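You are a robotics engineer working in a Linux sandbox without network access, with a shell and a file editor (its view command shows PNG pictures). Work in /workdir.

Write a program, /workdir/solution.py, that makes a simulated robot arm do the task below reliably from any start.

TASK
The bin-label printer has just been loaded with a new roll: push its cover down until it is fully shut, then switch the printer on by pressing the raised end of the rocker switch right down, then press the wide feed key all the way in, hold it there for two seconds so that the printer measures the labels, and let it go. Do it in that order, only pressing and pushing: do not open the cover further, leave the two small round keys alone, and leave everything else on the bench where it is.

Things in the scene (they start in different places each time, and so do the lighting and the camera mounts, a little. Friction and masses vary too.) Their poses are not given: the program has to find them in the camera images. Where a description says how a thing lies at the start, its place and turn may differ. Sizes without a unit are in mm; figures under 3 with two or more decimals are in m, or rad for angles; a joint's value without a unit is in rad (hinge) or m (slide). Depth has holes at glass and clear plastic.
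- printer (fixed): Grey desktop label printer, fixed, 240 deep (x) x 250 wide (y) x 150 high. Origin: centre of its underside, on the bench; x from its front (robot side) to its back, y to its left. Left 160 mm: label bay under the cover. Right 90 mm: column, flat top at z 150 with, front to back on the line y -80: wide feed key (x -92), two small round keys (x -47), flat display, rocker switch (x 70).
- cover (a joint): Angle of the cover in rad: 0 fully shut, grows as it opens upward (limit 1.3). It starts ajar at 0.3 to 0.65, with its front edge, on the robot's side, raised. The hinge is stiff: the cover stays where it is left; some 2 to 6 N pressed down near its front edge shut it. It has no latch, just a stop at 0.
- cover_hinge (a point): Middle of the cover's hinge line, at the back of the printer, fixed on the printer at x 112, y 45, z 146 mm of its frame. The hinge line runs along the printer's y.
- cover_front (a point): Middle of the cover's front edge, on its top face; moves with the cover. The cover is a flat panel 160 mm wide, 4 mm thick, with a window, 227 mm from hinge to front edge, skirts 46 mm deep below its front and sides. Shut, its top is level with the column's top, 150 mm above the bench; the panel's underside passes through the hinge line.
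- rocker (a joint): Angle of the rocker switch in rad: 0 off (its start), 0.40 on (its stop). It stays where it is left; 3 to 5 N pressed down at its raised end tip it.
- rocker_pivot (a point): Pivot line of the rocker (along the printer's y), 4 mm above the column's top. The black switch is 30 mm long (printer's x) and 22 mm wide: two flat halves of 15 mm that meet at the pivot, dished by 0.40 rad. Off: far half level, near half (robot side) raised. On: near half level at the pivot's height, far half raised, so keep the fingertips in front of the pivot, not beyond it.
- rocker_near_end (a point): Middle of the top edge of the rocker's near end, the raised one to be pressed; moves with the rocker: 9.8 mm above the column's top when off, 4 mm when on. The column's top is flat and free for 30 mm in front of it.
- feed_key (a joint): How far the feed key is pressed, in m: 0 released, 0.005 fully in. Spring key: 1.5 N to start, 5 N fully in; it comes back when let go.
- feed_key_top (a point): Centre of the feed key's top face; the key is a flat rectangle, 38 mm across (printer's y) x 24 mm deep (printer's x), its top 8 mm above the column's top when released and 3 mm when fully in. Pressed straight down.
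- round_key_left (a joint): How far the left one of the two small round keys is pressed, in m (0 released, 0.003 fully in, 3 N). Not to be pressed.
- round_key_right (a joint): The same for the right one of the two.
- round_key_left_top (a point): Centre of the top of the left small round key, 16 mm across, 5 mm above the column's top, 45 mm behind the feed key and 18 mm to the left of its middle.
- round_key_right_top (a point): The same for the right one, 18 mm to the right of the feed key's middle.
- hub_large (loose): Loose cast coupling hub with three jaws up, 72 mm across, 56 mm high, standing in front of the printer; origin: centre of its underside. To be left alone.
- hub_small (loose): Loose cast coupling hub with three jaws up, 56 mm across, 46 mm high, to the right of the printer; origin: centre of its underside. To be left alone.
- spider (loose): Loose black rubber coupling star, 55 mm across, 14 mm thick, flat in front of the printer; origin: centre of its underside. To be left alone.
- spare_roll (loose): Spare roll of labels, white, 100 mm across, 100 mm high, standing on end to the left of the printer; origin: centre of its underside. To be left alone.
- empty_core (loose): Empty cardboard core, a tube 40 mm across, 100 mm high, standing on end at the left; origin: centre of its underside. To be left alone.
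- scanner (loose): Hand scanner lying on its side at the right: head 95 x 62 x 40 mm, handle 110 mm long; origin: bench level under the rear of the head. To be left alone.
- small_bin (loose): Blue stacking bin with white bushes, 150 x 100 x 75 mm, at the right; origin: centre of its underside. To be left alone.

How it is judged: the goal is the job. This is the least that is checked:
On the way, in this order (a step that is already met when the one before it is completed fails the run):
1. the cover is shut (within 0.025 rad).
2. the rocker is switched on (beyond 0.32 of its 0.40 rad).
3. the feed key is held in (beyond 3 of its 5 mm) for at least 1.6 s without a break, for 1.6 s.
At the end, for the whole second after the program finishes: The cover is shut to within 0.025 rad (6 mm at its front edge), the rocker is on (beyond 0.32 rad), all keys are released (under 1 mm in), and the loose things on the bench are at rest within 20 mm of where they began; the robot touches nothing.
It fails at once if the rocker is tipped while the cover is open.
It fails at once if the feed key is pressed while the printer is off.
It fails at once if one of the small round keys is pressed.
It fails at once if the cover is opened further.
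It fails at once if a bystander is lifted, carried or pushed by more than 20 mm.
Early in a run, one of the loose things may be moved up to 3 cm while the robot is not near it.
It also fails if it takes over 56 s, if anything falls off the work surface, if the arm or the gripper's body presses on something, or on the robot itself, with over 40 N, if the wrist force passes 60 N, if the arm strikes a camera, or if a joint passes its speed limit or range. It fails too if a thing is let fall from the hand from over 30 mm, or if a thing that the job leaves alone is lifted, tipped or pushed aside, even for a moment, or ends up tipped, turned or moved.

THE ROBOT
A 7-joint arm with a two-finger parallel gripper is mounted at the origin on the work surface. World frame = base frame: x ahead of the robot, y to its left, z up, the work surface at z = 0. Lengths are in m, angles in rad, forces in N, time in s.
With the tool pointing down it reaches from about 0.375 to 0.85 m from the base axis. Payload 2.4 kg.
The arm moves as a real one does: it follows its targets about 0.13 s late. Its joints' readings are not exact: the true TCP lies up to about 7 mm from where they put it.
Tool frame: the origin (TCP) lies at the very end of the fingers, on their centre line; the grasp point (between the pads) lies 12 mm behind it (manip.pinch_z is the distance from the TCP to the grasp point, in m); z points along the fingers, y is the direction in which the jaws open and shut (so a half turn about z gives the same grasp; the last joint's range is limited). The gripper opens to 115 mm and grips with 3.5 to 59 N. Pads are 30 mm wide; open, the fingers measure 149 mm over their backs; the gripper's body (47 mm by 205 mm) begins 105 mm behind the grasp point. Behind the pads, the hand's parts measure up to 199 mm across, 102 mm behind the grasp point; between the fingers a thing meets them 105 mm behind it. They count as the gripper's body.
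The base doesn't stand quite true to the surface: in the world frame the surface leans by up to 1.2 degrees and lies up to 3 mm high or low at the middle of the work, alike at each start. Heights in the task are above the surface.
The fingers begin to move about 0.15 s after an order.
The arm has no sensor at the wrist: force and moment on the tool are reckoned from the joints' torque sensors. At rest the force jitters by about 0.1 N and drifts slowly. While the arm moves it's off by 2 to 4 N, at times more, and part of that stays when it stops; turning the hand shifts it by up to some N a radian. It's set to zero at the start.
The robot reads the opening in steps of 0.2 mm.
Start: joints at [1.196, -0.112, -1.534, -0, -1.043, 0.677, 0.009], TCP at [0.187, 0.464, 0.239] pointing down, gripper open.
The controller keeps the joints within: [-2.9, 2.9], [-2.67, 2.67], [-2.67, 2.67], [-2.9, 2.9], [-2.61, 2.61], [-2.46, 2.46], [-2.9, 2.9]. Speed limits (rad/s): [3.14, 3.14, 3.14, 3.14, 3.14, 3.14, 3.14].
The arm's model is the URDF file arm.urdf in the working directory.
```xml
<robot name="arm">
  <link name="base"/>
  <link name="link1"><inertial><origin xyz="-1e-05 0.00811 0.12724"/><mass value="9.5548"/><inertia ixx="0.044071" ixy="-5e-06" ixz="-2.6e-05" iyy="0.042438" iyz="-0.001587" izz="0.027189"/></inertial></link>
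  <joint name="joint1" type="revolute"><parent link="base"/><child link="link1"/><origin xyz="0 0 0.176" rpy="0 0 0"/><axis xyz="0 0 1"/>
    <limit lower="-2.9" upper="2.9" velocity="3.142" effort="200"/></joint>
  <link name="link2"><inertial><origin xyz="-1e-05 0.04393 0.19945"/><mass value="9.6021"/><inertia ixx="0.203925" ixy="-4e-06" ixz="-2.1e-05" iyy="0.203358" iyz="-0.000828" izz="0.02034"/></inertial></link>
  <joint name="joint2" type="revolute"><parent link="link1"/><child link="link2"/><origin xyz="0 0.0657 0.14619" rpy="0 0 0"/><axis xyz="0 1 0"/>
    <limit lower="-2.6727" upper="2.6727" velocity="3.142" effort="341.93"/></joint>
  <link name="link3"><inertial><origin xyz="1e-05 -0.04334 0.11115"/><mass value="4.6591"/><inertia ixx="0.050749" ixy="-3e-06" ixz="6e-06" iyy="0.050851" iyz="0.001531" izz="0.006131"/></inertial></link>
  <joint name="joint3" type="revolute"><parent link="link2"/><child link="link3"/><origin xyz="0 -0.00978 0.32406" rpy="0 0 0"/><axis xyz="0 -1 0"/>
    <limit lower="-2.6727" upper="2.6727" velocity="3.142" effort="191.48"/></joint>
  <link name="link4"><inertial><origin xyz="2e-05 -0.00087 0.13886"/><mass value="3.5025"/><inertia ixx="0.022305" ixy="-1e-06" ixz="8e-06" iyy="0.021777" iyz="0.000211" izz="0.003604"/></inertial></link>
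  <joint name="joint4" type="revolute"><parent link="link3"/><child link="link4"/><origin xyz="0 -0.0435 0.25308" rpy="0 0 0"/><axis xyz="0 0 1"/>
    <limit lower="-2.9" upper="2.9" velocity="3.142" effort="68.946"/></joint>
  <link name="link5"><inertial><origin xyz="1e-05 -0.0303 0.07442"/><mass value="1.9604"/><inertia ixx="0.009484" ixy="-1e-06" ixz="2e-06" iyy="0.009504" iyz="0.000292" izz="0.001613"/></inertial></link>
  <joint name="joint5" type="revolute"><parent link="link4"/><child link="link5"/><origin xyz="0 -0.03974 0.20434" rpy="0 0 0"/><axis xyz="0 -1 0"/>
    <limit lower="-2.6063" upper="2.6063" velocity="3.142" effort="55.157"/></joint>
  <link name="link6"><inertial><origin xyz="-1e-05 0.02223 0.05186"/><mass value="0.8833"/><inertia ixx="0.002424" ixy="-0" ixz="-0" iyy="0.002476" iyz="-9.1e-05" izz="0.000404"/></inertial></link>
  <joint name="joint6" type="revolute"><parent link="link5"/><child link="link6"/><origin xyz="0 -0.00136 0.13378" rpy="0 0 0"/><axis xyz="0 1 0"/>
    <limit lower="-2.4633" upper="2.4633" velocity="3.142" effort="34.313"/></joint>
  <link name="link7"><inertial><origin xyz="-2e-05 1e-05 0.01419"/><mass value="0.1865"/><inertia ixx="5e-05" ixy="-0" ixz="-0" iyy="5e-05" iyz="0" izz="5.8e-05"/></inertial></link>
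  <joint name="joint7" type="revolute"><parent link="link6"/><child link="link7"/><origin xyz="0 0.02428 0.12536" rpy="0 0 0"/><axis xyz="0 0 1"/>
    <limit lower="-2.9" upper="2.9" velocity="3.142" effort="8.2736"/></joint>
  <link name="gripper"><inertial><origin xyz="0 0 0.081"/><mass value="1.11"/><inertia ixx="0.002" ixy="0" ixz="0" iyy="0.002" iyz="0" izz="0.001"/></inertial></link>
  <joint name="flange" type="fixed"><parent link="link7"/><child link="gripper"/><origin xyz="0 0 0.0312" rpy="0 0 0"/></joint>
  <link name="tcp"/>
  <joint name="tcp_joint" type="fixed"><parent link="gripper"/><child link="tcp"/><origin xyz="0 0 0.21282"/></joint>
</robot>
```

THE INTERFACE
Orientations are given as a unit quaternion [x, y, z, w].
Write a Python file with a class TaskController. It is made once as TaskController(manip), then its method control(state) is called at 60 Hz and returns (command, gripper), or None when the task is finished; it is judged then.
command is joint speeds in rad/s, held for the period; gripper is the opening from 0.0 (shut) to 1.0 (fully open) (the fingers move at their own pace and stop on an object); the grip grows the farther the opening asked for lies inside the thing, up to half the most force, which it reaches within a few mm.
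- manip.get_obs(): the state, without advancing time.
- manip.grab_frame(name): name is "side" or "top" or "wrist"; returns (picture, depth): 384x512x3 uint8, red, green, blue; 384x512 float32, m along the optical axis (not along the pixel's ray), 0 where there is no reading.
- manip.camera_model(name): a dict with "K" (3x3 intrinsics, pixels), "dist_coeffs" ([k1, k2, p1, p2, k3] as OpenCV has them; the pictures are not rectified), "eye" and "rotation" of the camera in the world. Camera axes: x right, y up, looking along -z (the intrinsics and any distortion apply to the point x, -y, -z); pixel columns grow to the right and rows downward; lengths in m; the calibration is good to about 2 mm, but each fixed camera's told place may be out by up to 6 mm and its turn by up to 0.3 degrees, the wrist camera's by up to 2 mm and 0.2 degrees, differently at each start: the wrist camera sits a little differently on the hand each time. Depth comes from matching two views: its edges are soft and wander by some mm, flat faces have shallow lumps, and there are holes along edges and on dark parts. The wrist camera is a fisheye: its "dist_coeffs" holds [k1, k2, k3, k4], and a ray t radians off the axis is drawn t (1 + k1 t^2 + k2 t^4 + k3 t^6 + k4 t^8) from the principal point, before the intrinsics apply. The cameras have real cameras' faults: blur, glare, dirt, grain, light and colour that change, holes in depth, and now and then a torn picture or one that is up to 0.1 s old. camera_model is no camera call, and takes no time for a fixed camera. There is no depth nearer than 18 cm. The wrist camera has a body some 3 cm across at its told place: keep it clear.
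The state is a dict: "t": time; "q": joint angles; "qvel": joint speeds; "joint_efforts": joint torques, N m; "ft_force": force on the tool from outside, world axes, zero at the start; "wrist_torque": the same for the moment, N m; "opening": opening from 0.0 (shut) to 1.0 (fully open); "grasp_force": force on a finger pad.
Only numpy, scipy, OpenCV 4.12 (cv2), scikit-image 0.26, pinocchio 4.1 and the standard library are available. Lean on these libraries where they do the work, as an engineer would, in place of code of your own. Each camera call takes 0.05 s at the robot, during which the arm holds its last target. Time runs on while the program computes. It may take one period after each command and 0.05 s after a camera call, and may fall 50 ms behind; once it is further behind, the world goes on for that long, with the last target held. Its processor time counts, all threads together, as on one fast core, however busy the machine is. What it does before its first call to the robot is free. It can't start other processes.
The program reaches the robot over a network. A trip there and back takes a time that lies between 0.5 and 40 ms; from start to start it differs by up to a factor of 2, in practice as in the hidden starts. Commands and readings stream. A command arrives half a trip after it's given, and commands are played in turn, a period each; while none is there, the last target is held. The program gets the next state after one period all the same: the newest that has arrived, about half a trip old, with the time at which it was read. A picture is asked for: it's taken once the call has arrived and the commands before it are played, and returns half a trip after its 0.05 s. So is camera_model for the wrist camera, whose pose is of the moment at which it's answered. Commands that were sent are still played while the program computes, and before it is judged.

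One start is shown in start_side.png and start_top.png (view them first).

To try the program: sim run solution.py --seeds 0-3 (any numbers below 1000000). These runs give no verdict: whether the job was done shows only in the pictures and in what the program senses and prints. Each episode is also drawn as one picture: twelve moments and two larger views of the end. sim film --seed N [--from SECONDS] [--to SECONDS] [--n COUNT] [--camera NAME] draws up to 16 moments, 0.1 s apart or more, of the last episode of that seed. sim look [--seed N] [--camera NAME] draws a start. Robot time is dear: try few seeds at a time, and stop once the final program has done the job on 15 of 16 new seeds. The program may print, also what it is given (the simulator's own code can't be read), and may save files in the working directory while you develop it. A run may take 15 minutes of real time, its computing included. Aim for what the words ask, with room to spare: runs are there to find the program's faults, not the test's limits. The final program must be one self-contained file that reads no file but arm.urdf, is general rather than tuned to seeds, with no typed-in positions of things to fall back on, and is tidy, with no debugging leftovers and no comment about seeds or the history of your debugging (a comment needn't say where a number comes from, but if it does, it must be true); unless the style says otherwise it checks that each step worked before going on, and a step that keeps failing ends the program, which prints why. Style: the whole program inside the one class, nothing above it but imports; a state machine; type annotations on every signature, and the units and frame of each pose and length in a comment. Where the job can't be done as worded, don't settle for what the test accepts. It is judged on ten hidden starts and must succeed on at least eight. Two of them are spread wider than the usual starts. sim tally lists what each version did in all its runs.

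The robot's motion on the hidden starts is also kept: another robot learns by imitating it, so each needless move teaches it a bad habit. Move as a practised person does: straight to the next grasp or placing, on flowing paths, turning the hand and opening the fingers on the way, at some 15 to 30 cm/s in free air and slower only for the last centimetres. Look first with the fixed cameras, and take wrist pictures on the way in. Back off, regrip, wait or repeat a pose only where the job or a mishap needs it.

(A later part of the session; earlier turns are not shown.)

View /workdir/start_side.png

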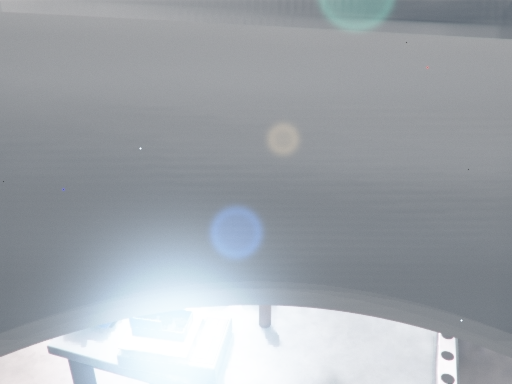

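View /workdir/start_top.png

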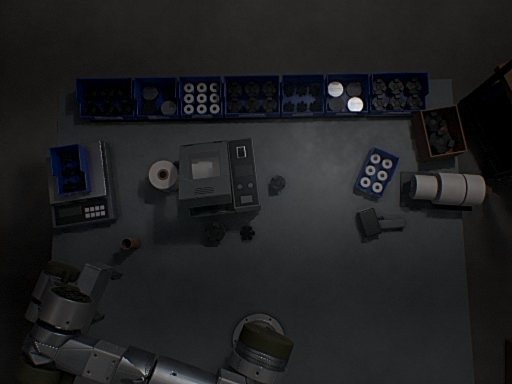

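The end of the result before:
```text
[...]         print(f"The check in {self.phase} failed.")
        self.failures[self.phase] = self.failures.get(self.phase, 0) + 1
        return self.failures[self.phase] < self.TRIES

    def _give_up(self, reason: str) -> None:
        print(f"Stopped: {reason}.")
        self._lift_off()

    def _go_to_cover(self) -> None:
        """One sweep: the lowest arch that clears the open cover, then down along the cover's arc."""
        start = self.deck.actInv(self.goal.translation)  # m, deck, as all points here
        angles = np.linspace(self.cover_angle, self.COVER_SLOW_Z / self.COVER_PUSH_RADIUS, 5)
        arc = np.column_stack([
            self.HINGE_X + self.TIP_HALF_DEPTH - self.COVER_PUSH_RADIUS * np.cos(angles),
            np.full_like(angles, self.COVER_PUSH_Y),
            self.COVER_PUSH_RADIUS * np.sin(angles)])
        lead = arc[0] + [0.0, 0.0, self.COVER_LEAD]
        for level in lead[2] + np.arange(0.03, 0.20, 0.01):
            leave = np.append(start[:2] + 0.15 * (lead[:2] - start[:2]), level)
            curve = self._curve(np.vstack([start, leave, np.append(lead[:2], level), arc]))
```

```bash
cd /workdir; sim run solution.py --seeds 1000-1007
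```

```text
seed 1000: ran (12.67 s)
  peaks (forces smoothed over 0.04 s; joint_speed as a share of its limit): {'wrist_N': 17.37, 'joint_speed': 0.22}
  printed:
    Cover on its stop; height over the column: -0.7 mm.
    Rocker on: its stop is +0.2 mm from the expected height.
    Feed key in: its stop is -0.0 mm from the expected height.
    Feed key held for 2.1 s; letting go.
seed 1001: ran (13.01 s)
  peaks (forces smoothed over 0.04 s; joint_speed as a share of its limit): {'wrist_N': 17.62, 'joint_speed': 0.24}
  printed:
    Cover on its stop; height over the column: -1.5 mm.
    Rocker on: its stop is +0.4 mm from the expected height.
    Feed key in: its stop is +0.1 mm from the expected height.
    Feed key held for 2.1 s; letting go.
seed 1002: ran (13.37 s, 0.06 s of it while the program computed)
  peaks (forces smoothed over 0.04 s; joint_speed as a share of its limit): {'wrist_N': 18.6, 'joint_speed': 0.23}
  printed:
    Cover on its stop; height over the column: -0.6 mm.
    Rocker on: its stop is +0.2 mm from the expected height.
    Feed key in: its stop is -0.3 mm from the expected height.
    Feed key held for 2.1 s; letting go.
seed 1003: ran (13.24 s)
  peaks (forces smoothed over 0.04 s; joint_speed as a share of its limit): {'wrist_N': 17.88, 'joint_speed': 0.24}
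  printed:
    Cover on its stop; height over the column: -0.7 mm.
    Rocker on: its stop is -0.2 mm from the expected height.
    Feed key in: its stop is -0.2 mm from the expected height.
    Feed key held for 2.1 s; letting go.
seed 1004: ran (13.07 s)
  peaks (forces smoothed over 0.04 s; joint_speed as a share of its limit): {'wrist_N': 17.58, 'joint_speed': 0.23}
  printed:
    Cover on its stop; height over the column: -0.8 mm.
    Rocker on: its stop is +0.3 mm from the expected height.
    Feed key in: its stop is -0.2 mm from the expected height.
    Feed key held for 2.1 s; letting go.
seed 1005: ran (12.82 s)
  peaks (forces smoothed over 0.04 s; joint_speed as a share of its limit): {'wrist_N': 18.79, 'joint_speed': 0.24}
  printed:
    Cover on its stop; height over the column: -0.9 mm.
    Rocker on: its stop is +0.8 mm from the expected height.
    Feed key in: its stop is -0.2 mm from the expected height.
    Feed key held for 2.1 s; letting go.
seed 1006: ran (12.96 s)
  peaks (forces smoothed over 0.04 s; joint_speed as a share of its limit): {'wrist_N': 17.14, 'joint_speed': 0.24}
  printed:
    Cover on its stop; height over the column: -0.6 mm.
    Rocker on: its stop is +0.4 mm from the expected height.
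    Feed key in: its stop is -0.4 mm from the expected height.
    Feed key held for 2.1 s; letting go.
seed 1007: ran (12.37 s)
  peaks (forces smoothed over 0.04 s; joint_speed as a share of its limit): {'wrist_N': 18.28, 'joint_speed': 0.24}
  printed:
    Cover on its stop; height over the column: -0.7 mm.
    Rocker on: its stop is +0.1 mm from the expected height.
    Feed key in: its stop is -0.6 mm from the expected height.
    Feed key held for 2.1 s; letting go.
seed 1000 drawn, picture: /workdir/pics/film_30_1000.png
seed 1001 drawn, picture: /workdir/pics/film_30_1001.png
seed 1002 drawn, picture: /workdir/pics/film_30_1002.png
seed 1003 drawn, picture: /workdir/pics/film_30_1003.png
seed 1004 drawn, picture: /workdir/pics/film_30_1004.png
seed 1005 drawn, picture: /workdir/pics/film_30_1005.png
seed 1006 drawn, picture: /workdir/pics/film_30_1006.png
seed 1007 drawn, picture: /workdir/pics/film_30_1007.png
8 run
```

```bash
cd /workdir; sim run solution.py --seeds 1008-1015 | grep -v drawn; python - <<'E'
import cv2,glob,numpy as np
fs=[sorted(glob.glob(f'pics/film_*_{s}.png'))[-1] for s in range(1000,1016)]
im=[cv2.imread(f) for f in fs]
a=[cv2.resize(i[775:955,170:410],None,fx=2,fy=2,interpolation=cv2.INTER_CUBIC) for i in im]
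cv2.imwrite('m.png',np.vstack([np.hstack(a[i:i+4]) for i in range(0,16,4)]))
b=[i[780:1040,620:1100] for i in im]
cv2.imwrite('m2.png',np.vstack([np.hstack(b[i:i+4]) for i in range(0,16,4)]))
E
```

View /workdir/m.png

View /workdir/m2.png

```text
seed 1008: ran (12.99 s)
  peaks (forces smoothed over 0.04 s; joint_speed as a share of its limit): {'wrist_N': 17.61, 'joint_speed': 0.23}
  printed:
    Cover on its stop; height over the column: -0.5 mm.
    Rocker on: its stop is -0.0 mm from the expected height.
    Feed key in: its stop is -0.5 mm from the expected height.
    Feed key held for 2.1 s; letting go.
seed 1009: ran (13.94 s, 0.05 s of it while the program computed)
  peaks (forces smoothed over 0.04 s; joint_speed as a share of its limit): {'wrist_N': 17.83, 'joint_speed': 0.23}
  printed:
    Cover on its stop; height over the column: -0.4 mm.
    Rocker on: its stop is -0.1 mm from the expected height.
    Feed key in: its stop is -0.5 mm from the expected height.
    Feed key held for 2.1 s; letting go.
seed 1010: ran (12.92 s, 0.23 s of it while the program computed)
  peaks (forces smoothed over 0.04 s; joint_speed as a share of its limit): {'wrist_N': 18.64, 'joint_speed': 0.24}
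  printed:
    Cover on its stop; height over the column: -0.7 mm.
    Rocker on: its stop is +0.2 mm from the expected height.
    Feed key in: its stop is -0.6 mm from the expected height.
    Feed key held for 2.1 s; letting go.
seed 1011: ran (12.82 s, 0.06 s of it while the program computed)
  peaks (forces smoothed over 0.04 s; joint_speed as a share of its limit): {'wrist_N': 18.07, 'joint_speed': 0.24}
  printed:
    Cover on its stop; height over the column: -0.8 mm.
    Rocker on: its stop is -0.2 mm from the expected height.
    Feed key in: its stop is -0.1 mm from the expected height.
    Feed key held for 2.1 s; letting go.
seed 1012: ran (12.82 s, 0.06 s of it while the program computed)
  peaks (forces smoothed over 0.04 s; joint_speed as a share of its limit): {'wrist_N': 17.97, 'joint_speed': 0.24}
  printed:
    Cover on its stop; height over the column: -0.5 mm.
    Rocker on: its stop is -0.3 mm from the expected height.
    Feed key in: its stop is -0.3 mm from the expected height.
    Feed key held for 2.1 s; letting go.
seed 1013: ran (13.96 s)
  peaks (forces smoothed over 0.04 s; joint_speed as a share of its limit): {'wrist_N': 17.64, 'joint_speed': 0.25}
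  printed:
    Cover on its stop; height over the column: -1.1 mm.
    Rocker on: its stop is +0.5 mm from the expected height.
    Feed key in: its stop is +0.0 mm from the expected height.
    Feed key held for 2.1 s; letting go.
seed 1014: ran (12.96 s)
  peaks (forces smoothed over 0.04 s; joint_speed as a share of its limit): {'wrist_N': 16.69, 'joint_speed': 0.25}
  printed:
    Cover on its stop; height over the column: -1.1 mm.
    Rocker on: its stop is +0.5 mm from the expected height.
    Feed key in: its stop is +0.2 mm from the expected height.
    Feed key held for 2.1 s; letting go.
seed 1015: ran (12.03 s)
  peaks (forces smoothed over 0.04 s; joint_speed as a share of its limit): {'wrist_N': 18.53, 'joint_speed': 0.24}
  printed:
    Cover on its stop; height over the column: -0.9 mm.
    Rocker on: its stop is +0.3 mm from the expected height.
    Feed key in: its stop is +0.0 mm from the expected height.
    Feed key held for 2.1 s; letting go.
8 run
```

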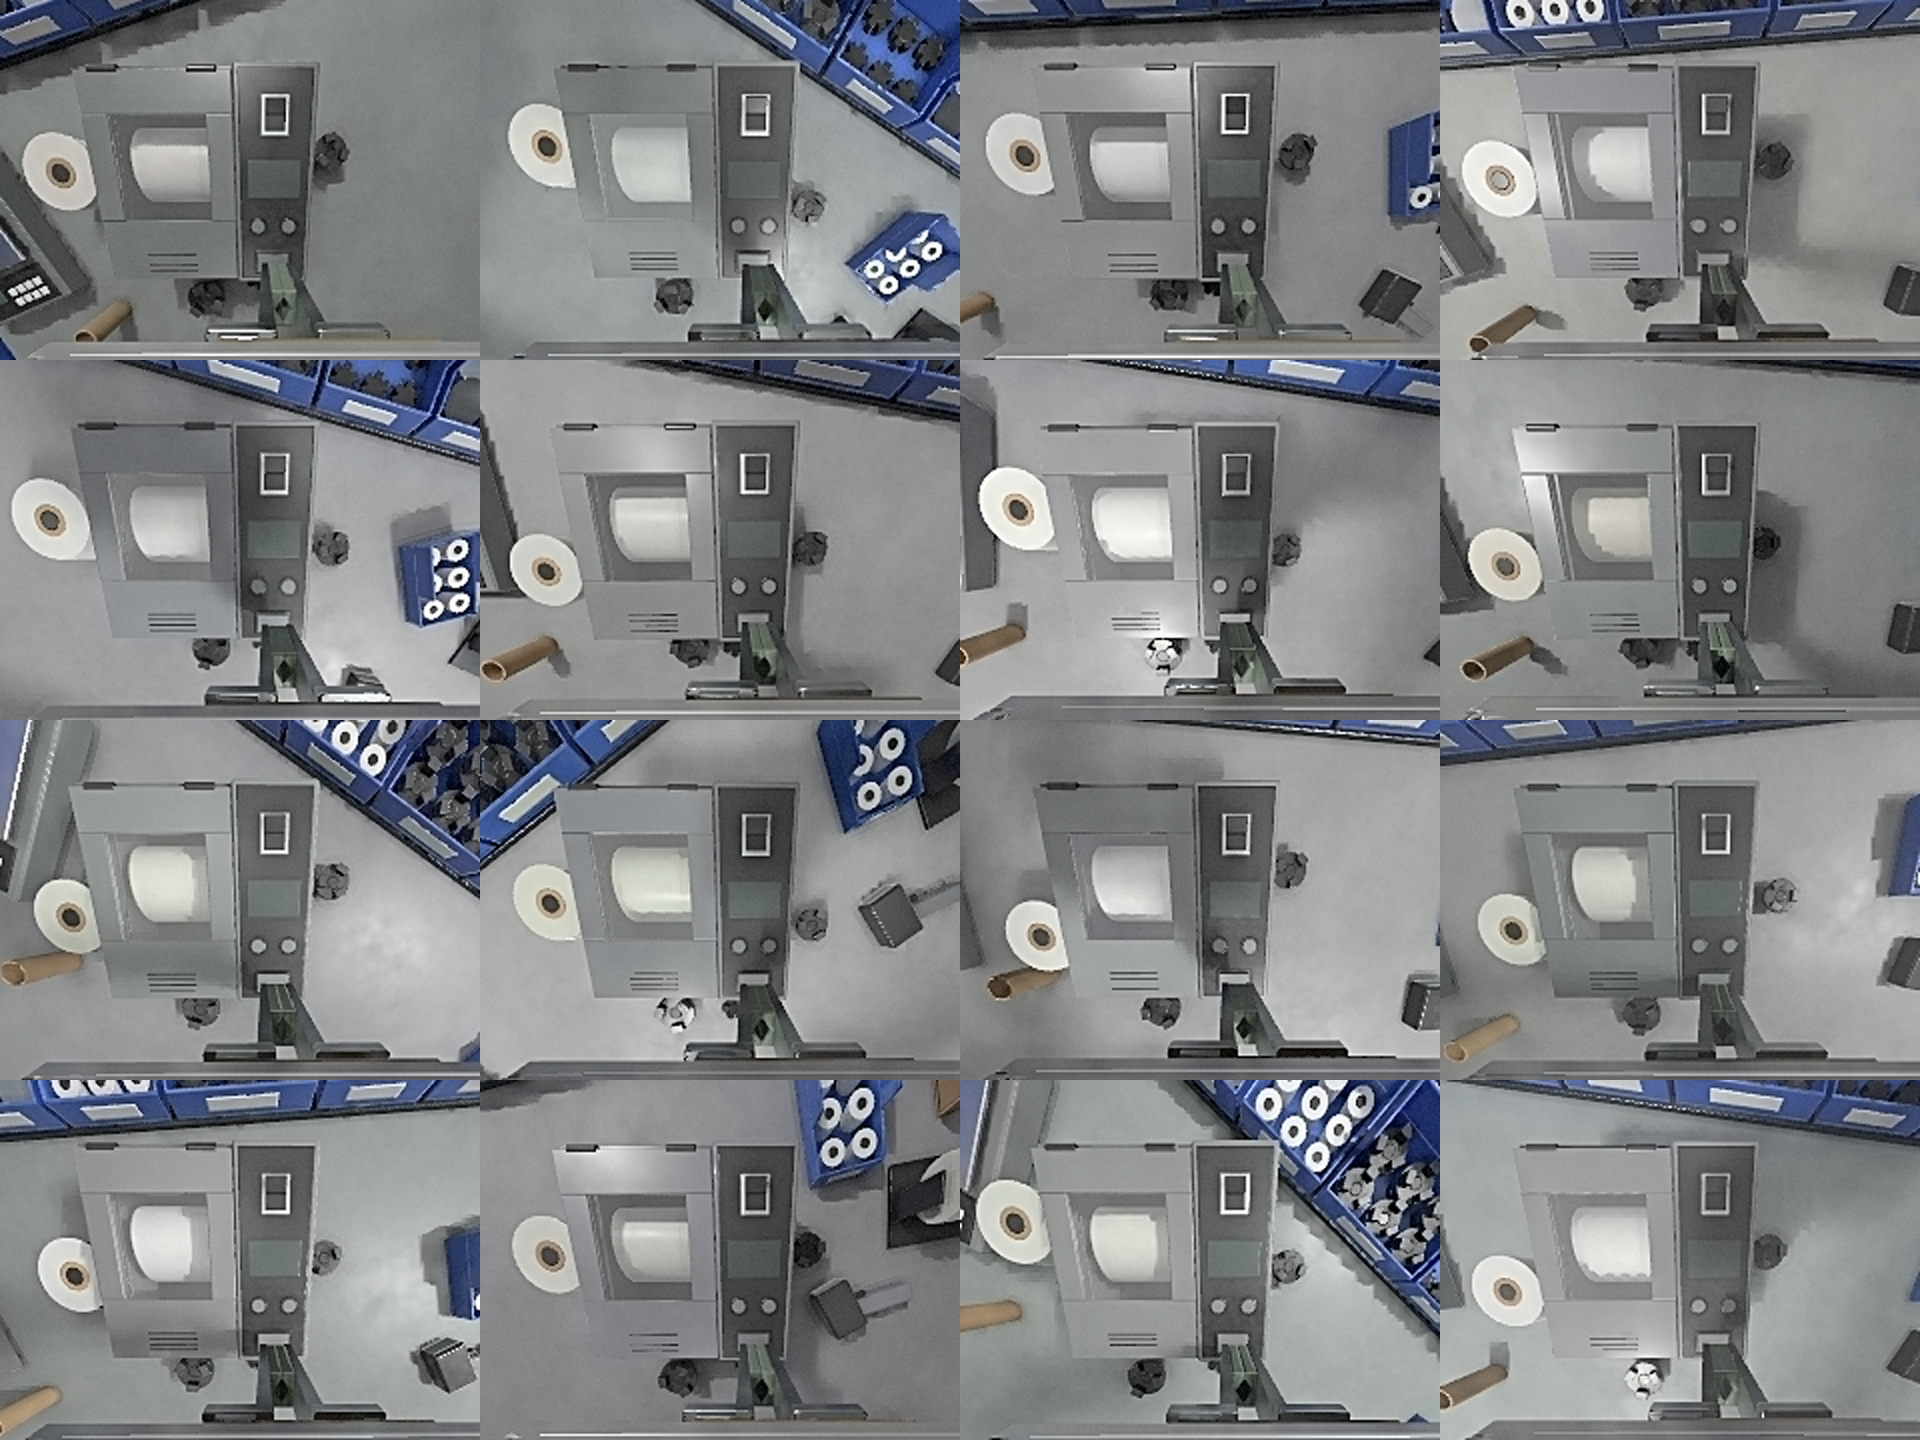

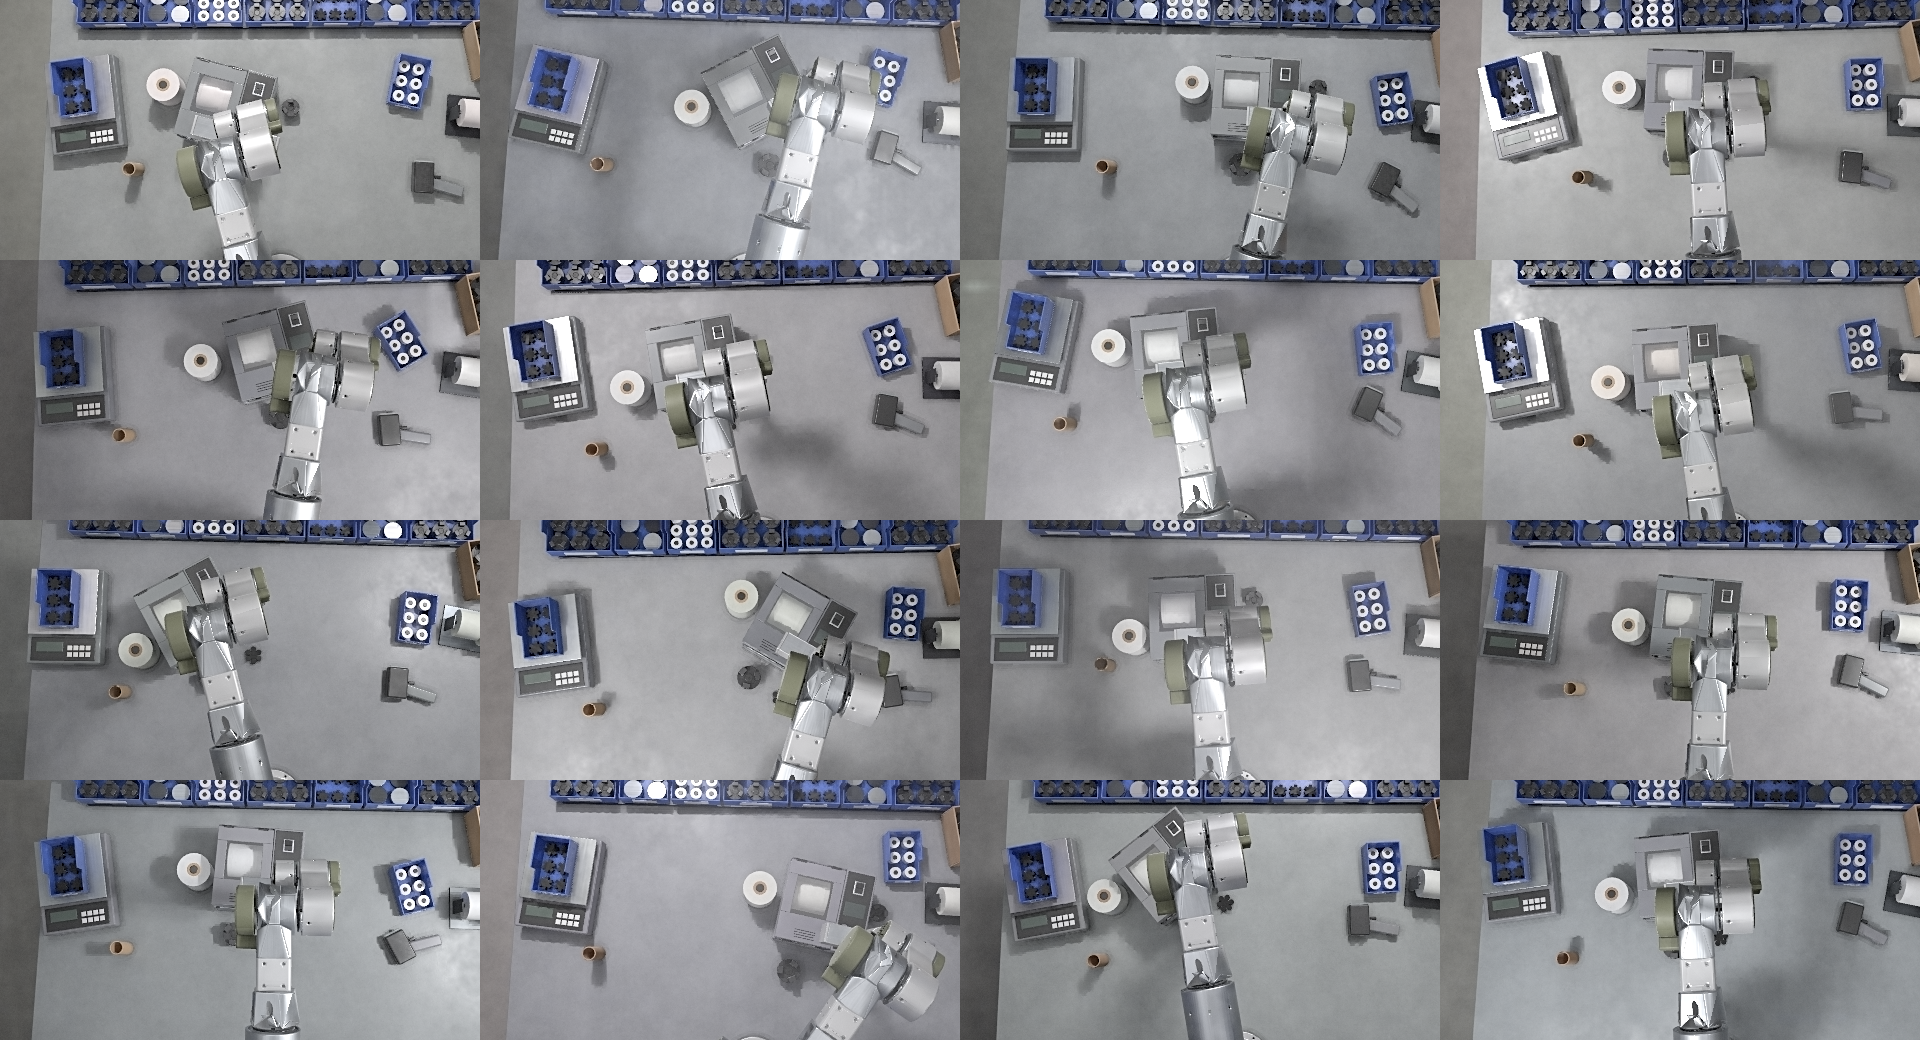

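```bash
cd /workdir; rm -rf data __pycache__ cap.py dbg*.py fit.py off*.py p1.py p2.py proto.py tr.py v.py v2.py v3.py m.png m2.png; ls; sim tally; grep -n -i -E "seed|debug|pickle|open\(" solution.py
```

```text
arm.urdf
pics
solution.py
start_side.png
start_top.png
version 1, cap.py: 12 runs, on seeds 0-11; peak wrist force 1 N, highest fall 0 mm, largest shift of a thing to be left alone 0 mm
version 2, proto.py: 2 runs, on seeds 0-1; peak wrist force 19 N, highest fall 0 mm, largest shift of a thing to be left alone 0 mm
version 3, dbg.py: 3 runs, on seeds 0-2; peak wrist force 17 N, highest fall 0 mm, largest shift of a thing to be left alone 0 mm
version 4, p1.py: 1 runs, on seeds 3; peak wrist force 23 N, highest fall 0 mm, largest shift of a thing to be left alone 0 mm
version 5, p2.py: 1 runs, on seeds 4; peak wrist force 20 N, highest fall 0 mm, largest shift of a thing to be left alone 0 mm
version 6, p2.py: 1 runs, on seeds 4; peak wrist force 20 N, highest fall 0 mm, largest shift of a thing to be left alone 0 mm
version 7, dbg.py: 2 runs, on seeds 8-9; peak wrist force 18 N, highest fall 0 mm, largest shift of a thing to be left alone 0 mm
version 8, solution.py as it stands: 16 runs, on seeds 1000-1015; peak wrist force 19 N, highest fall 0 mm, largest shift of a thing to be left alone 0 mm
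```

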